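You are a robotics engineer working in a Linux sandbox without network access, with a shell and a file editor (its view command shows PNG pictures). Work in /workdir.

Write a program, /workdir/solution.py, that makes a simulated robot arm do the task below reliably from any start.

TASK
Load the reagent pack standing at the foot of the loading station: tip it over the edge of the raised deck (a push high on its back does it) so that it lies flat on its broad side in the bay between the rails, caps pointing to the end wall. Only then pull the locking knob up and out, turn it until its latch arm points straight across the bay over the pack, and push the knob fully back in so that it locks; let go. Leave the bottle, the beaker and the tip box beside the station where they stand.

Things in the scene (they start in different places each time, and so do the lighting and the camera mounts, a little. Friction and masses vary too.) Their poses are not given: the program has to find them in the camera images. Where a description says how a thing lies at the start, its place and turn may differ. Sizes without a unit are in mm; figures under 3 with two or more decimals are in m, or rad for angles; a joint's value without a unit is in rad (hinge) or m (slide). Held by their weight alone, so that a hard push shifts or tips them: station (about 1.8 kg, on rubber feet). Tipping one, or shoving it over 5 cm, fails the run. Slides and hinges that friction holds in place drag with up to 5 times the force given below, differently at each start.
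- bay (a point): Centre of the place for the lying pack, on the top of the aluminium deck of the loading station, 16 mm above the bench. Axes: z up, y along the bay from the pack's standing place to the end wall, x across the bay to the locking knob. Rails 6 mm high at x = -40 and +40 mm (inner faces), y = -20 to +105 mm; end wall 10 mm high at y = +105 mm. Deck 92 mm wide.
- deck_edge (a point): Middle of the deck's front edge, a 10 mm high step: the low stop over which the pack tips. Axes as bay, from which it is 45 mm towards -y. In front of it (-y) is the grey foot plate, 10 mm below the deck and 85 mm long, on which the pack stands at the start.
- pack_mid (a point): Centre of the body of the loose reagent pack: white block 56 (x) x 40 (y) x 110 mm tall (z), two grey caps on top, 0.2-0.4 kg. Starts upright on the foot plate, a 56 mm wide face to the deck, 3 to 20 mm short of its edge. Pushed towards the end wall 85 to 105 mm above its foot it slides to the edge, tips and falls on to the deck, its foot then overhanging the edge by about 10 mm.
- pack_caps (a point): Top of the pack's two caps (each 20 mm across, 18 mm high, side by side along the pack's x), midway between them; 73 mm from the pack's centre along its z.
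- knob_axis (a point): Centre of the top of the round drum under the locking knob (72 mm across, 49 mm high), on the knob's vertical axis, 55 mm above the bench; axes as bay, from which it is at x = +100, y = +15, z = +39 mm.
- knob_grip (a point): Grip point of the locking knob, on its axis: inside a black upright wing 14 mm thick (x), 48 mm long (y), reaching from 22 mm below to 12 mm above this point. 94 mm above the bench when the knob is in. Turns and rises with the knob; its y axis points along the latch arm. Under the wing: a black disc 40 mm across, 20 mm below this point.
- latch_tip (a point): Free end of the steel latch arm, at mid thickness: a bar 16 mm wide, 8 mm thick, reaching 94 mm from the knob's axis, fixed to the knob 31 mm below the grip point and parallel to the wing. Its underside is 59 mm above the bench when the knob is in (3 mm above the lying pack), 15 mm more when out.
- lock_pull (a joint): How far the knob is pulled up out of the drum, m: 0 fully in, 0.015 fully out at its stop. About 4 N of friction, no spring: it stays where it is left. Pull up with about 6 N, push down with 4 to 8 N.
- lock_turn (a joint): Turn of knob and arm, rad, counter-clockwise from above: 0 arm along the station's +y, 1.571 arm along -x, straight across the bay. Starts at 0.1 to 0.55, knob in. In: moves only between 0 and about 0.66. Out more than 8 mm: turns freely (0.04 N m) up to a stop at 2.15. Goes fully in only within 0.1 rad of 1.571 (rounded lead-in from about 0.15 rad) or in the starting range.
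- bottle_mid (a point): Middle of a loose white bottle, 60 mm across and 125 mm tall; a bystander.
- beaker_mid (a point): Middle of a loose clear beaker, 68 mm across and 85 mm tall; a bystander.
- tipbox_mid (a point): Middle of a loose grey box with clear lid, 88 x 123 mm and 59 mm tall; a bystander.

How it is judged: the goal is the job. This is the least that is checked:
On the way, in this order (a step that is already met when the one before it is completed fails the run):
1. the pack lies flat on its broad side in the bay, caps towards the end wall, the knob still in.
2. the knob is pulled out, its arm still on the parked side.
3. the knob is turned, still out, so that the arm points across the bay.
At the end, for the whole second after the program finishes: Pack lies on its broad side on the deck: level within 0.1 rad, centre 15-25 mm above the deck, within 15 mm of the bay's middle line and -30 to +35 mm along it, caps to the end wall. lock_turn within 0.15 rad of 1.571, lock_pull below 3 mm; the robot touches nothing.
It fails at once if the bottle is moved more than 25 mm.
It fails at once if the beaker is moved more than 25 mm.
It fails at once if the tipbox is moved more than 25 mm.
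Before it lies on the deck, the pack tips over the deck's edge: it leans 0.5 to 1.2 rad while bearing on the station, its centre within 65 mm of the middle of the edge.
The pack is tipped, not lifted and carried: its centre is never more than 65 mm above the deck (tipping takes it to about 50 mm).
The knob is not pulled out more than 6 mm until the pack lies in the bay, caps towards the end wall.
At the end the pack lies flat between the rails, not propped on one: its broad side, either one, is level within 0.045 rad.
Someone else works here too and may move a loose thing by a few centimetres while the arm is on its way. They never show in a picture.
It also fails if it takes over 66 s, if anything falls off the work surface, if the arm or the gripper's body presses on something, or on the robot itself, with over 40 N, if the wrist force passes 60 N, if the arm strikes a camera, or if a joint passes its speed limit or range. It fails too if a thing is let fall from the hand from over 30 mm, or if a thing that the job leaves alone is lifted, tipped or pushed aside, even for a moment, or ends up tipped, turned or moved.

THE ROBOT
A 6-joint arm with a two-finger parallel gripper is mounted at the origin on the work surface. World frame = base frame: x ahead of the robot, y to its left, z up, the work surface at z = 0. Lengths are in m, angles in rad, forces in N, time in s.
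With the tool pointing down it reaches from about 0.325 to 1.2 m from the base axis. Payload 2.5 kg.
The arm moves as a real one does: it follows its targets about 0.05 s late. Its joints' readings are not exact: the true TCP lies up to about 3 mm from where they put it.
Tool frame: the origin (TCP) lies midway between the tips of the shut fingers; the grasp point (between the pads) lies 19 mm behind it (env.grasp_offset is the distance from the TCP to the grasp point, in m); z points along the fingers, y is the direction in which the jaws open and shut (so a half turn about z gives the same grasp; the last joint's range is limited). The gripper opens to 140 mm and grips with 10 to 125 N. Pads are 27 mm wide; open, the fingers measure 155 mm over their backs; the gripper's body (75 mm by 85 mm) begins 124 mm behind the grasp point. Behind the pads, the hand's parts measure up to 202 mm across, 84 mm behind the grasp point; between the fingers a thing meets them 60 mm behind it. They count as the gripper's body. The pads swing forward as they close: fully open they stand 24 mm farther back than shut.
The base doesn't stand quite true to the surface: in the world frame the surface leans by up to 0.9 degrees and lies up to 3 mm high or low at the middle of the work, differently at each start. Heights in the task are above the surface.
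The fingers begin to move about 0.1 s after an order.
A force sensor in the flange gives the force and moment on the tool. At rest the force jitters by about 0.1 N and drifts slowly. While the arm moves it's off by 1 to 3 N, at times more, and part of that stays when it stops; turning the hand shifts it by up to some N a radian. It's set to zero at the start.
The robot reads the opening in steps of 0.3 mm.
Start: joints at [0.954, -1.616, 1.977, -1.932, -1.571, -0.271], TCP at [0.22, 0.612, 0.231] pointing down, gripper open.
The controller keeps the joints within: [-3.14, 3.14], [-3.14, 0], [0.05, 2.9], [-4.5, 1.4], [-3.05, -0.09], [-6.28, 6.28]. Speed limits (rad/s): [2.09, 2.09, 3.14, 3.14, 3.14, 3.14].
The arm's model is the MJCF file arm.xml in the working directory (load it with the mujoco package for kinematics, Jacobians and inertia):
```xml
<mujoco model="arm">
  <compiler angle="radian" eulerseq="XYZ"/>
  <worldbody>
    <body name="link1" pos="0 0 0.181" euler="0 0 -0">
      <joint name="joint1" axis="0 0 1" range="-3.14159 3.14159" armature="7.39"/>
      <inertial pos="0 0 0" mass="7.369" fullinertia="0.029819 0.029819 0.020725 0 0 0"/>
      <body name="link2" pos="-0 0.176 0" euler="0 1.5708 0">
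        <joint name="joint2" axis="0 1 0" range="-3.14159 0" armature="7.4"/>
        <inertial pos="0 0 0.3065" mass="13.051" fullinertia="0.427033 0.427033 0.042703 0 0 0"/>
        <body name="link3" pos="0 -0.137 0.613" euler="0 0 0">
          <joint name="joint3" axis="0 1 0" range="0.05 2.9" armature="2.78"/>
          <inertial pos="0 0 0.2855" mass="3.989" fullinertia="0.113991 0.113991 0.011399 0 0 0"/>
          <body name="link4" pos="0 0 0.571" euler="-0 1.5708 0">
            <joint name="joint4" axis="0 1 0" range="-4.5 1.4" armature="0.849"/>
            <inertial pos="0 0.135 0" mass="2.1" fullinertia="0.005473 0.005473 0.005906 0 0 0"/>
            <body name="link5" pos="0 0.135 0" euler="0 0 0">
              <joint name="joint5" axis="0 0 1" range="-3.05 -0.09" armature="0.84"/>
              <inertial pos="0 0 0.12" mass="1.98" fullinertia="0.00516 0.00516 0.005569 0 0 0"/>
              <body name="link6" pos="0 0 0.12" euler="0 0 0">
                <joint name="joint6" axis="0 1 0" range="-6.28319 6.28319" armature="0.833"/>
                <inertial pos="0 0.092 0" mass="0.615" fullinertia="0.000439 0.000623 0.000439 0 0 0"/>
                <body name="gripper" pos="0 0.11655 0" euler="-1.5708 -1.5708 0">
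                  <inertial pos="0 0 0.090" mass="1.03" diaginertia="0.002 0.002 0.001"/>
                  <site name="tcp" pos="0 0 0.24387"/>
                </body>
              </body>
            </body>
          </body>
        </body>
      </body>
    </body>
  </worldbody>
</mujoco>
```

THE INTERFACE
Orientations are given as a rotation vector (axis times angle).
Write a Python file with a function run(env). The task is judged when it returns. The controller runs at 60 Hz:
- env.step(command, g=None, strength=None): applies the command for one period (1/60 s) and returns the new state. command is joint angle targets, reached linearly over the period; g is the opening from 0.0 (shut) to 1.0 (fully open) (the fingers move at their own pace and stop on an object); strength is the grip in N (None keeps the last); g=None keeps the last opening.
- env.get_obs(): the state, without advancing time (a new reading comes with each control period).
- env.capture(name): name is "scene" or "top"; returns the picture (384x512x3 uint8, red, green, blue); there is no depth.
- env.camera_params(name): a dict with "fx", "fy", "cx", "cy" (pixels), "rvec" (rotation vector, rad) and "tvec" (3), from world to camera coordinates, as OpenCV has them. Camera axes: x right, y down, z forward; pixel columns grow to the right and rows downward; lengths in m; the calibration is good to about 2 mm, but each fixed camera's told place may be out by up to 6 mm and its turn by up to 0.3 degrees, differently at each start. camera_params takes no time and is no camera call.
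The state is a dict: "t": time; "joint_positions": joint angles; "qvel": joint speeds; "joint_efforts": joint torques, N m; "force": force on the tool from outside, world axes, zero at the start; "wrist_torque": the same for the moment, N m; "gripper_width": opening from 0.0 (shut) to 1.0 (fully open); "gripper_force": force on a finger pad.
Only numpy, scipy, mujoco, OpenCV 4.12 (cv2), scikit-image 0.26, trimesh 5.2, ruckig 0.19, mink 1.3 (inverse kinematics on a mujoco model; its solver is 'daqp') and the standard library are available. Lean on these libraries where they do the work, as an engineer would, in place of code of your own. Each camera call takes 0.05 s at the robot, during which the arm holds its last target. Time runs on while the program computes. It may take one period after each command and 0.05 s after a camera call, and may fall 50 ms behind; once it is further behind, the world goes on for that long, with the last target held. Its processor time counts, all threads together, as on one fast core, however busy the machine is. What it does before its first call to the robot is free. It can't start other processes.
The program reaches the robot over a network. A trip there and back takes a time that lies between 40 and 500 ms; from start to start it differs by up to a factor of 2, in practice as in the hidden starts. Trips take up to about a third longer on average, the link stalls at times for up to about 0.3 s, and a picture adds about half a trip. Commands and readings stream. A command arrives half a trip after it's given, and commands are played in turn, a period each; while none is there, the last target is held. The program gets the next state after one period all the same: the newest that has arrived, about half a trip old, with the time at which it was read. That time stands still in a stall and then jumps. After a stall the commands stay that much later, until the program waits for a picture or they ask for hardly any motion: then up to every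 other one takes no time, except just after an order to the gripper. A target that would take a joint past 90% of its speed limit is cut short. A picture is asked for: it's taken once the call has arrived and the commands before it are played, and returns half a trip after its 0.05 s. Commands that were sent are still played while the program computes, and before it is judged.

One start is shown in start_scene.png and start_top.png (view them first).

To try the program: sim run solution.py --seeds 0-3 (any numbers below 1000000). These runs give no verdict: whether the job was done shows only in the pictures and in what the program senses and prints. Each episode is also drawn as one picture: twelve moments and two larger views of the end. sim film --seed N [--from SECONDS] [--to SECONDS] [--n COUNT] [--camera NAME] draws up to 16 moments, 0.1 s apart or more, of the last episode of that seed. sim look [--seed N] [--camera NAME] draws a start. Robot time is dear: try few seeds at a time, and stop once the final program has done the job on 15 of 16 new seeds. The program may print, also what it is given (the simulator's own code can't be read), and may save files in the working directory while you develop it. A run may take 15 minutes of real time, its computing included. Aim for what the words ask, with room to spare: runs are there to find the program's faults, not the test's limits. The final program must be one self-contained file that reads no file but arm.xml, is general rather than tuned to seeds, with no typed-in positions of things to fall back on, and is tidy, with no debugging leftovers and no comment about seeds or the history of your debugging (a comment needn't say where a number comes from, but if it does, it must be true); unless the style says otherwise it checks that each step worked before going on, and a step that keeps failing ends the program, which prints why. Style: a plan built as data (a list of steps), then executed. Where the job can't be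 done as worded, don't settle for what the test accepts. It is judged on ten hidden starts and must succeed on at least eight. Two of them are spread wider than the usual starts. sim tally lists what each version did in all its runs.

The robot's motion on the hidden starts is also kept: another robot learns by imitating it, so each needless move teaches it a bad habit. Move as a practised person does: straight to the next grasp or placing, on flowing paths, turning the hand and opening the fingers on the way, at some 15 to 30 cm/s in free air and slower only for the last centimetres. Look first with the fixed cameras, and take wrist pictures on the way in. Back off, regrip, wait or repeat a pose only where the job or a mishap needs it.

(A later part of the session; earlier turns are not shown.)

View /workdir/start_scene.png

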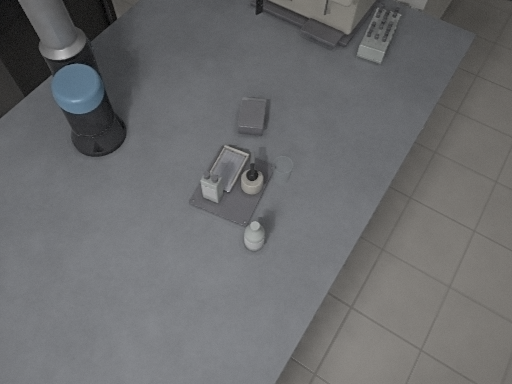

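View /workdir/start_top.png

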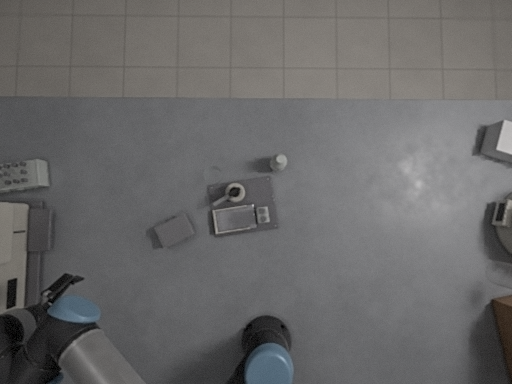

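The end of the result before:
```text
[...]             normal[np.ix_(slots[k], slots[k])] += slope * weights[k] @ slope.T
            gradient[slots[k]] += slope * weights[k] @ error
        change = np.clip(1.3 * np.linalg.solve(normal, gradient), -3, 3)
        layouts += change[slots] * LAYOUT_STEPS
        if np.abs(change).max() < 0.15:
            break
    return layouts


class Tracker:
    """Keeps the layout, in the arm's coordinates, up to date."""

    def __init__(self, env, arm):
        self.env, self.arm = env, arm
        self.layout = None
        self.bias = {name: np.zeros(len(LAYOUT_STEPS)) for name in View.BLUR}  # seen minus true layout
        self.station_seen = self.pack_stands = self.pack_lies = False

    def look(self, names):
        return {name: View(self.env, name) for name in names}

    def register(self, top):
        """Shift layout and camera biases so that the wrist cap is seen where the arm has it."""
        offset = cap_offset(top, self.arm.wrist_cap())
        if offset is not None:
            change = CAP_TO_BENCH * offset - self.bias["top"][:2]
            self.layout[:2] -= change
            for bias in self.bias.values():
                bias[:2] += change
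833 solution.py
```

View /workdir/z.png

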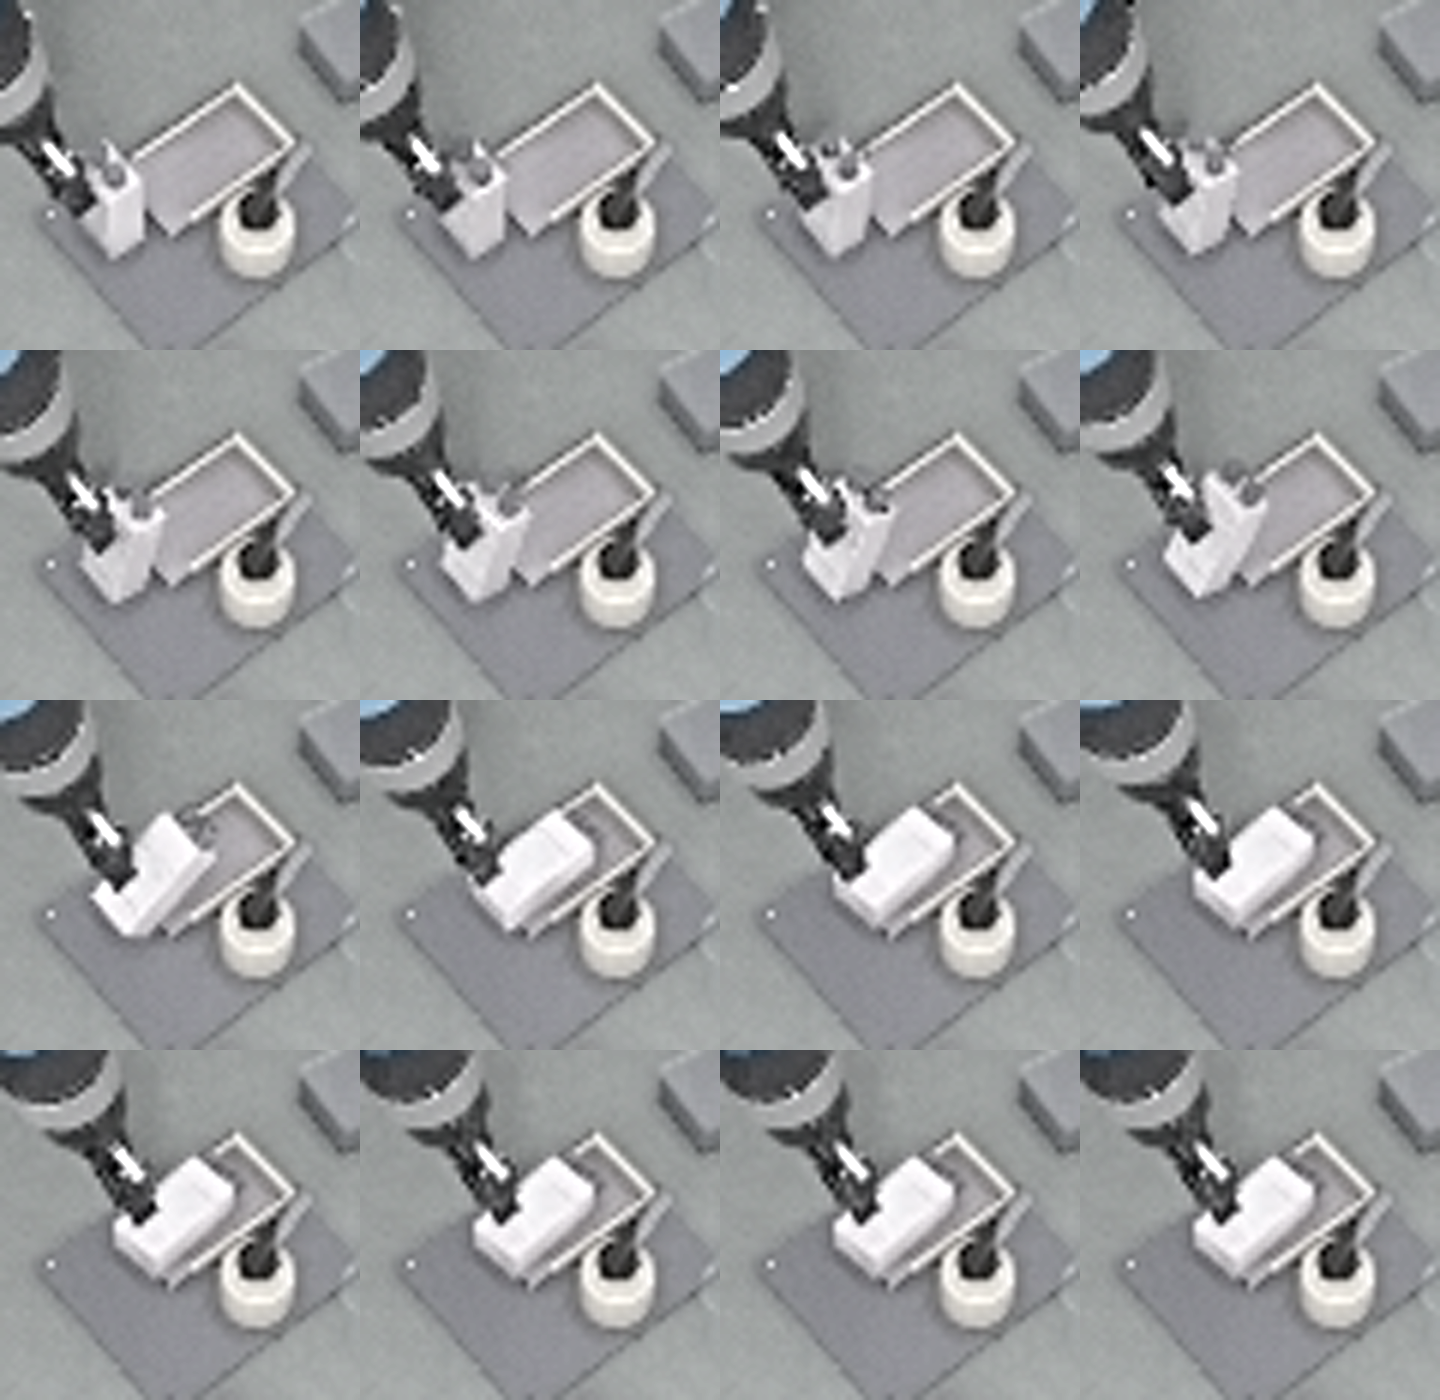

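```bash
cd /workdir; sim run solution.py --seeds 100-107 > f1.txt; grep -v -e printed -e drawn f1.txt | sed 's/(forces.*limit)//'
```

```text
seed 100: ran (16.38 s, 0.21 s of it while the program computed)
  peaks : {'wrist_N': 23.58, 'joint_speed': 0.39}
    The pack is loaded and the latch is locked.
seed 101: ran (16.93 s, 0.2 s of it while the program computed)
  peaks : {'wrist_N': 23.45, 'joint_speed': 0.4}
    The pack is loaded and the latch is locked.
seed 102: ran (17.11 s, 0.1 s of it while the program computed)
  peaks : {'wrist_N': 19.87, 'joint_speed': 0.4}
    The pack is loaded and the latch is locked.
seed 103: ran (17.97 s, 0.28 s of it while the program computed)
  peaks : {'wrist_N': 19.89, 'joint_speed': 0.39}
    The pack is loaded and the latch is locked.
seed 104: ran (16.62 s, 0.24 s of it while the program computed)
  peaks : {'wrist_N': 23.14, 'joint_speed': 0.44}
    The pack is loaded and the latch is locked.
seed 105: ran (16.9 s, 0.16 s of it while the program computed)
  peaks : {'wrist_N': 18.88, 'joint_speed': 0.37}
    The pack is loaded and the latch is locked.
seed 106: ran (17.34 s, 0.21 s of it while the program computed)
  peaks : {'wrist_N': 18.82, 'joint_speed': 0.36}
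    The pack is loaded and the latch is locked.
seed 107: ran (17.54 s, 0.19 s of it while the program computed)
  peaks : {'wrist_N': 24.41, 'joint_speed': 0.38}
    The pack is loaded and the latch is locked.
8 run
```

```bash
cd /workdir; sim run solution.py --seeds 108-115 > f2.txt; grep -v -e printed -e drawn f2.txt | sed 's/(forces.*limit)//'; sim tally | tail -8
python - <<'E'
import cv2,numpy as np,re
T=[];D=[]
for f in re.findall(r'/workdir/pics/\S+png',open('f1.txt').read()+open('f2.txt').read()):
    a=cv2.imread(f);T.append(cv2.resize(a[675+130:675+350,600+190:600+410],(480,480),interpolation=2))
    g=np.log(a.mean(2)+30);hp=lambda x:(x-cv2.GaussianBlur(x,(0,0),4))[45:185,85:225]*300+140
    s,e=hp(g[:225,:300]),hp(g[450:675,900:]);D.append(cv2.resize(np.dstack([e,e,s]),(480,480),interpolation=2))
M=lambda T:np.vstack([np.hstack(T[i:i+4]) for i in range(0,16,4)])
cv2.imwrite('z.png',cv2.convertScaleAbs(M(T),alpha=1.2));cv2.imwrite('z2.png',np.uint8(M(D).clip(0,255)))
E
```

View /workdir/z.png

View /workdir/z2.png

```text
seed 108: ran (16.94 s, 0.25 s of it while the program computed)
  peaks : {'wrist_N': 20.52, 'joint_speed': 0.38}
    The pack is loaded and the latch is locked.
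seed 109: ran (18.62 s, 0.36 s of it while the program computed)
  peaks : {'wrist_N': 26.18, 'joint_speed': 0.47}
    The pack is loaded and the latch is locked.
seed 110: ran (16.91 s, 0.16 s of it while the program computed)
  peaks : {'wrist_N': 15.74, 'joint_speed': 0.34}
    The pack is loaded and the latch is locked.
seed 111: ran (17.51 s, 0.24 s of it while the program computed)
  peaks : {'wrist_N': 22.85, 'joint_speed': 0.38}
    The pack is loaded and the latch is locked.
seed 112: ran (16.84 s, 0.31 s of it while the program computed)
  peaks : {'wrist_N': 21.64, 'joint_speed': 0.39}
    The pack is loaded and the latch is locked.
seed 113: ran (18.54 s, 0.33 s of it while the program computed)
  peaks : {'wrist_N': 19.65, 'joint_speed': 0.37}
    The pack is loaded and the latch is locked.
seed 114: ran (17.17 s, 0.29 s of it while the program computed)
  peaks : {'wrist_N': 22.59, 'joint_speed': 0.41}
    The pack is loaded and the latch is locked.
seed 115: ran (17.42 s, 0.23 s of it while the program computed)
  peaks : {'wrist_N': 24.73, 'joint_speed': 0.46}
    The pack is loaded and the latch is locked.
8 run
version 1, probe.py: 36 runs, on seeds 0-35; peak wrist force 0 N, highest fall 0 mm, largest shift of a thing to be left alone 0 mm
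version 2, exp.py: 3 runs, on seeds 0-2; peak wrist force 29 N, highest fall 1 mm, largest shift of a thing to be left alone 12 mm
version 3, dev.py: 3 runs, on seeds 1-3; peak wrist force 24 N, highest fall 0 mm, largest shift of a thing to be left alone 0 mm
version 4, dev.py: 5 runs, on seeds 4-8; peak wrist force 23 N, highest fall 0 mm, largest shift of a thing to be left alone 0 mm
version 5, dev.py: 1 runs, on seeds 8; peak wrist force 22 N, highest fall 0 mm, largest shift of a thing to be left alone 0 mm
version 6, dev2.py: 2 runs, on seeds 9-10; peak wrist force 36 N, highest fall 0 mm, largest shift of a thing to be left alone 0 mm
version 7, dev.py: 8 runs, on seeds 9,11-17; peak wrist force 23 N, highest fall 0 mm, largest shift of a thing to be left alone 0 mm
version 8, solution.py as it stands: 16 runs, on seeds 100-115; peak wrist force 26 N, highest fall 1 mm, largest shift of a thing to be left alone 0 mm
```

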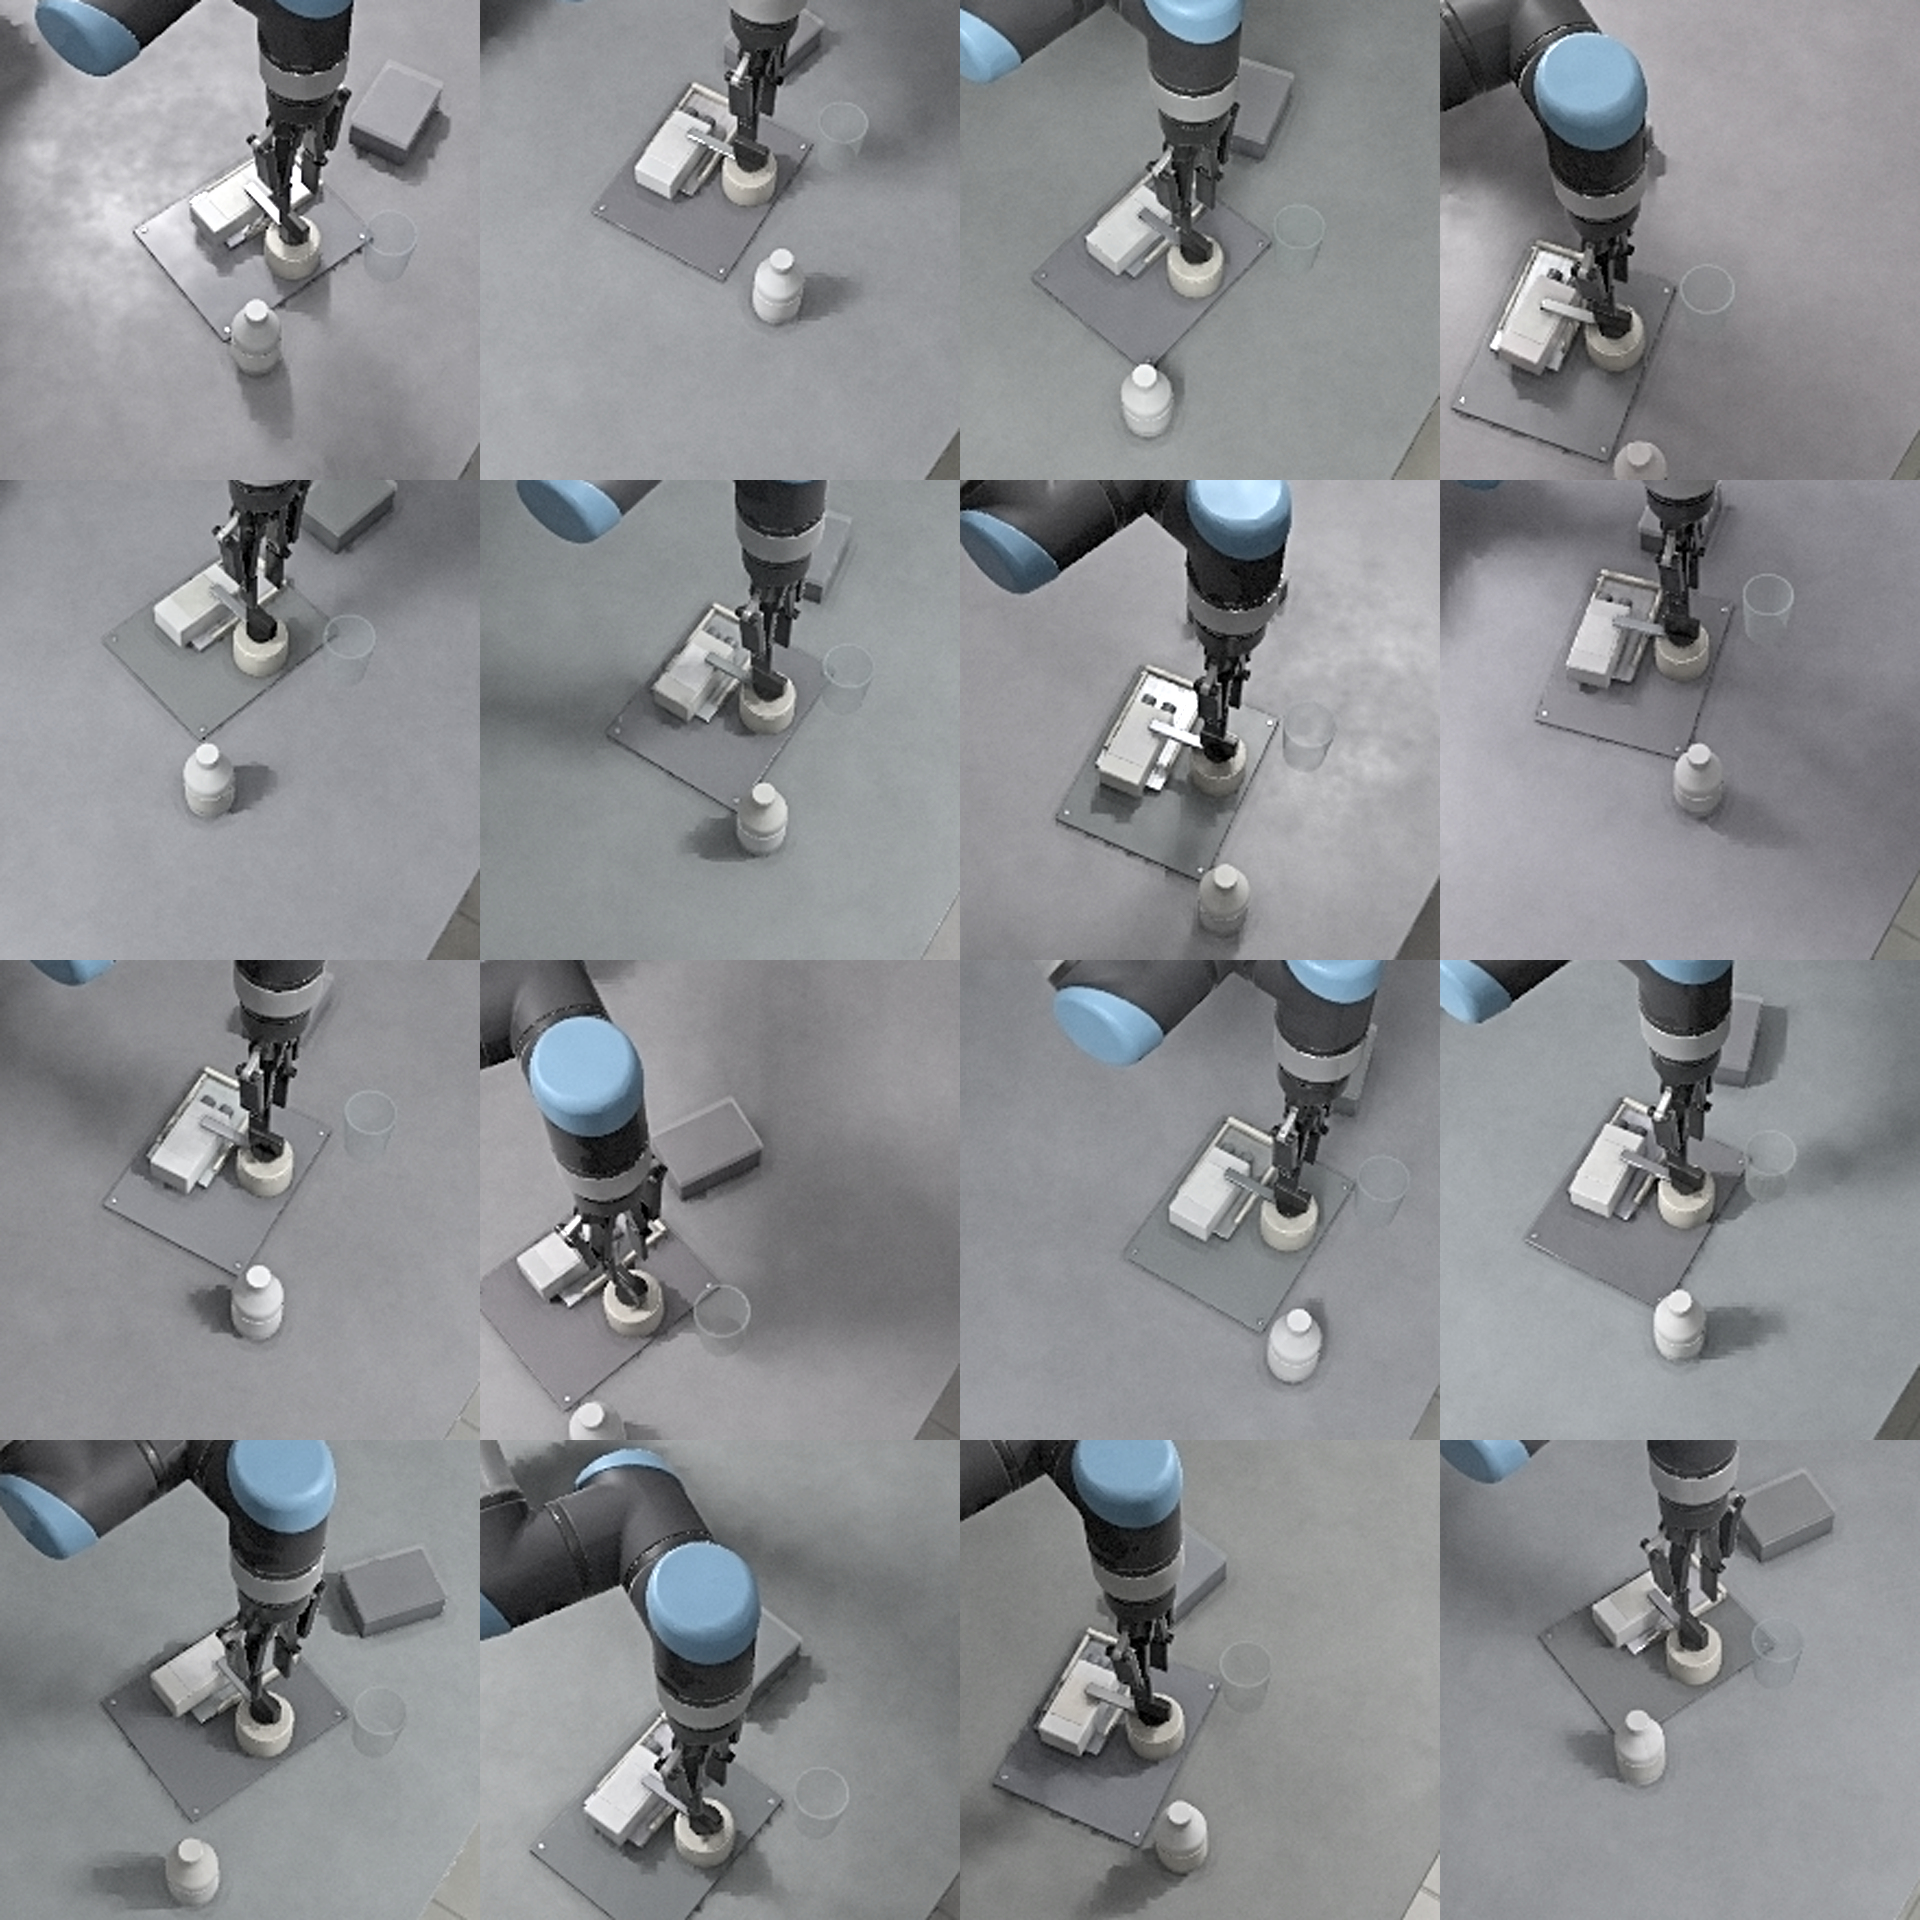

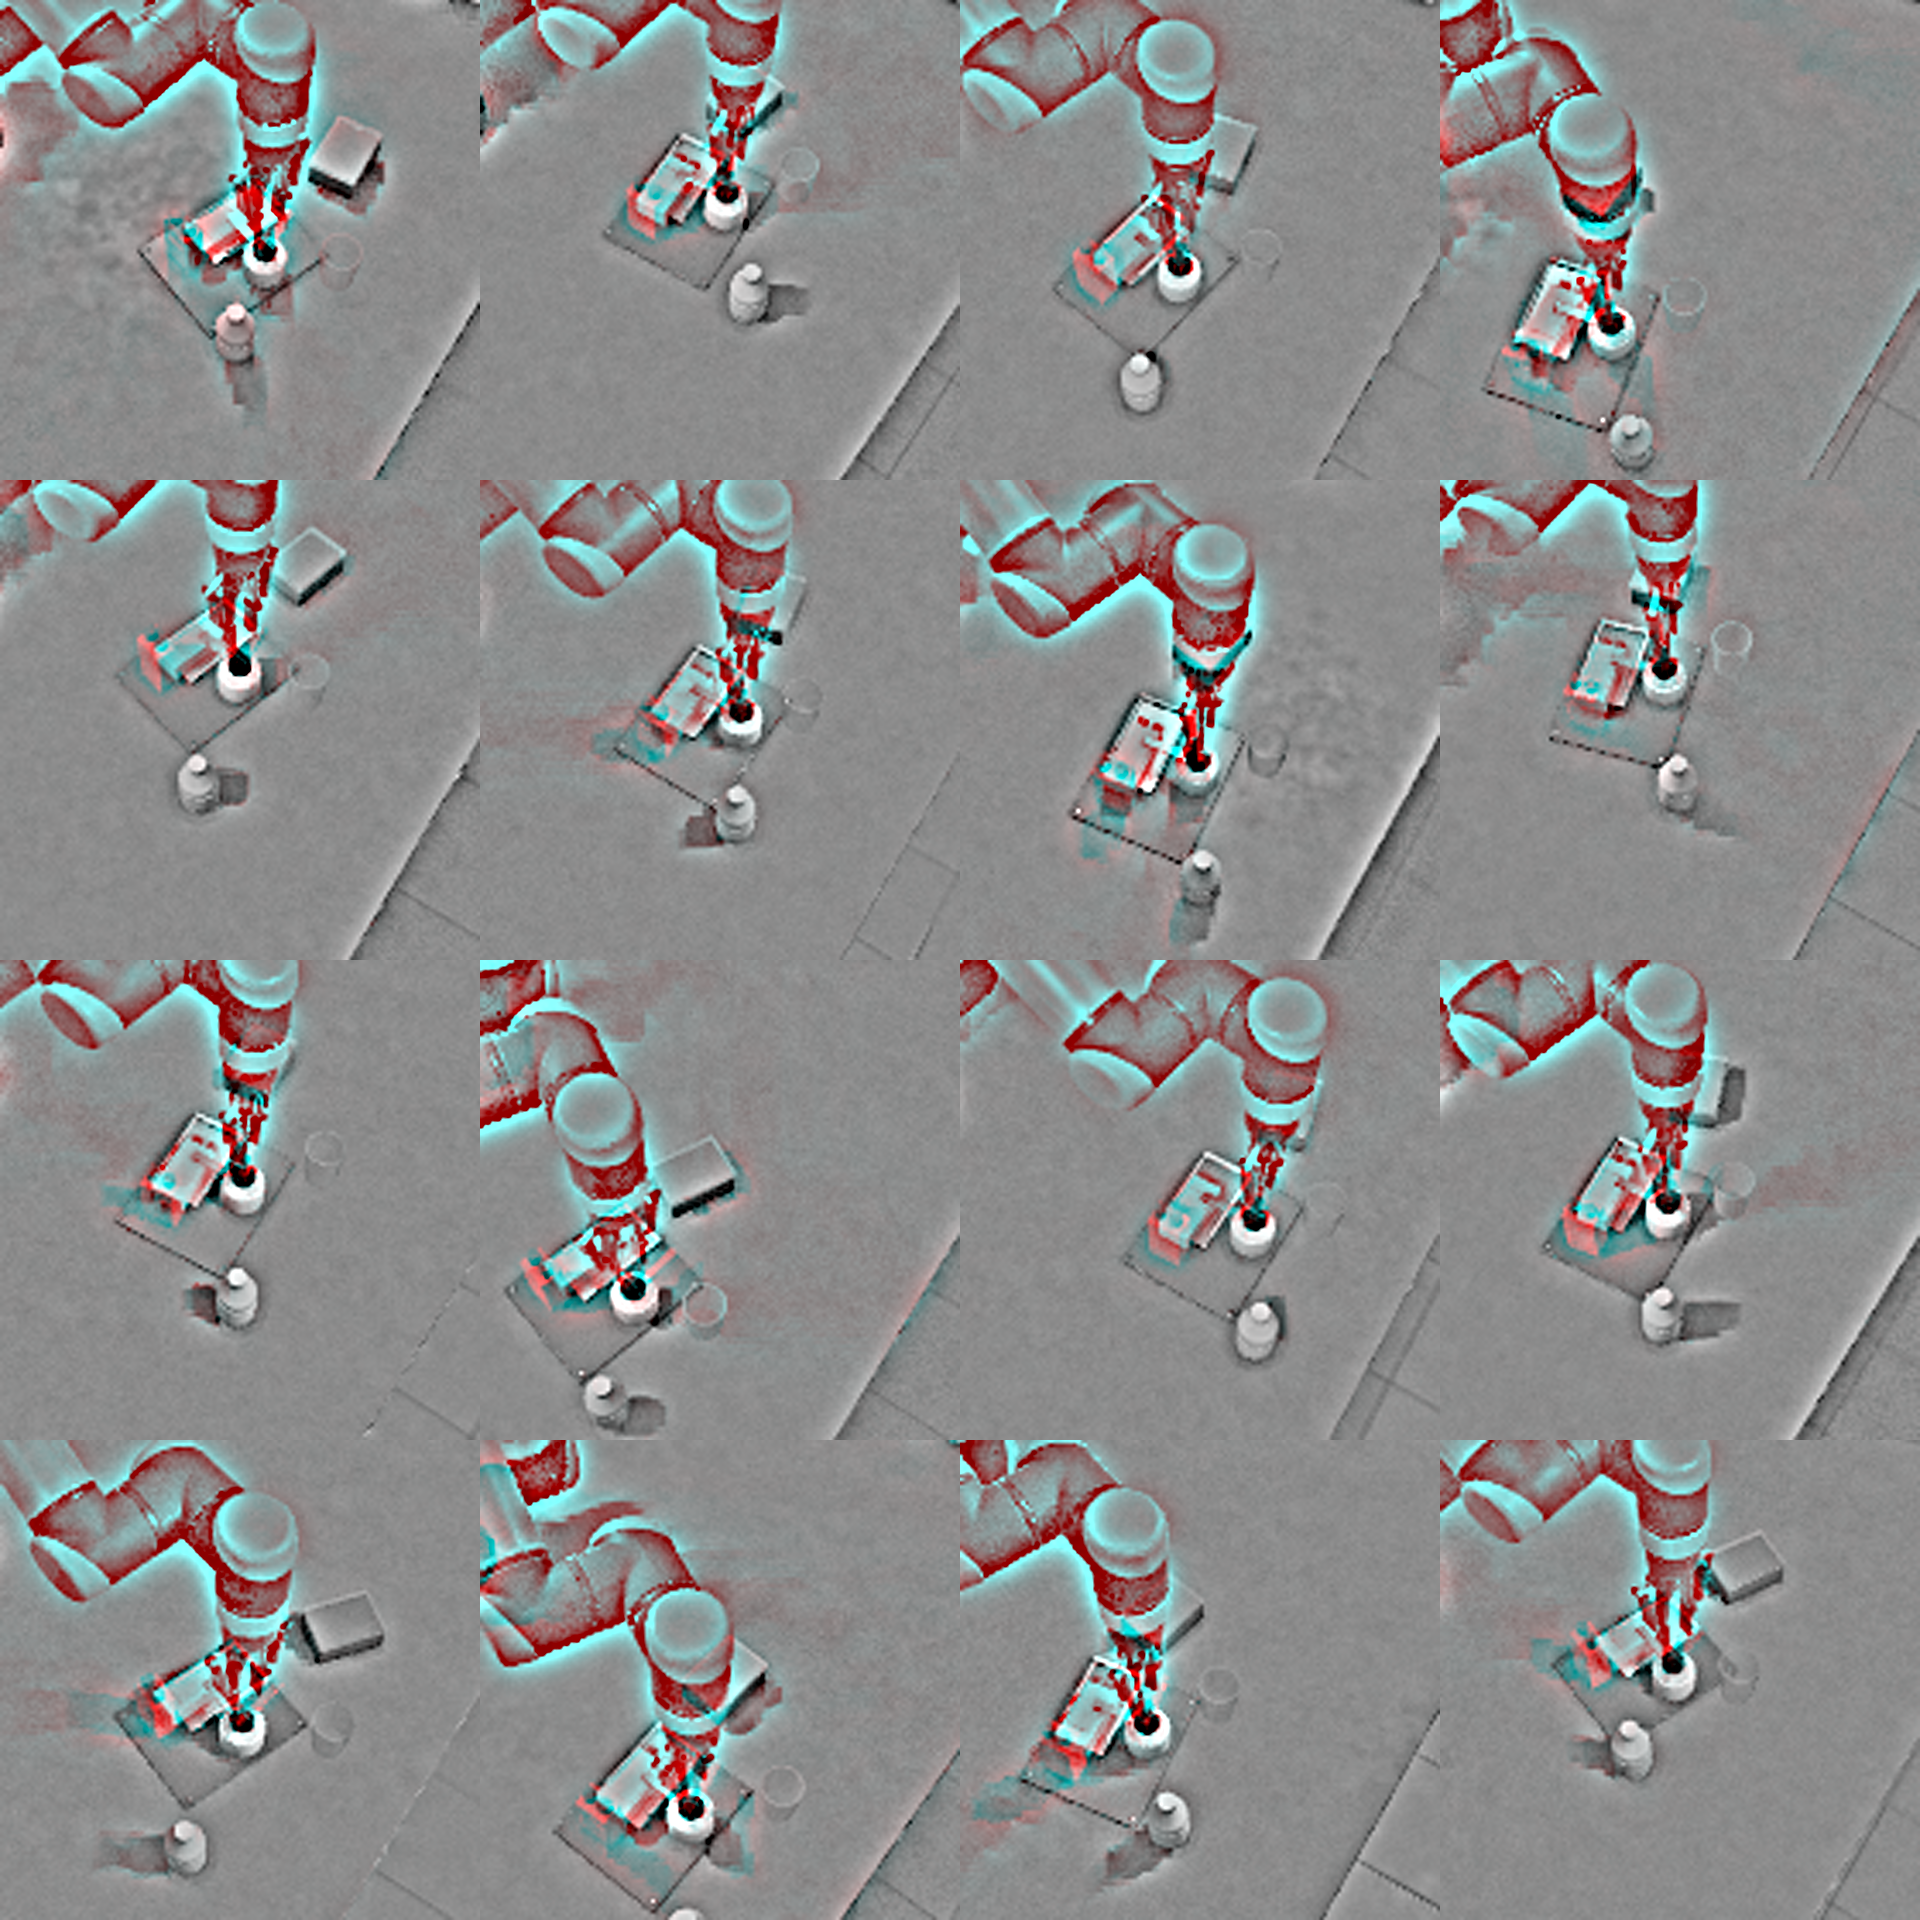

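```bash
cd /workdir; mkdir -p dev; mv avg.py dev.py dev2.py df.py edit*.py eh.py exp.py fid.py idn.py mis.py mont.py mv.py pl.py pm.py probe.py tail.py tp.py tv.py vis.py f1.txt f2.txt out.txt m_*.png z.png z2.png data dev/; ls; sim tally | tail -1
```

```text
arm.xml
dev
pics
solution.py
start_scene.png
start_top.png
version 8, solution.py as it stands: 16 runs, on seeds 100-115; peak wrist force 26 N, highest fall 1 mm, largest shift of a thing to be left alone 0 mm
```

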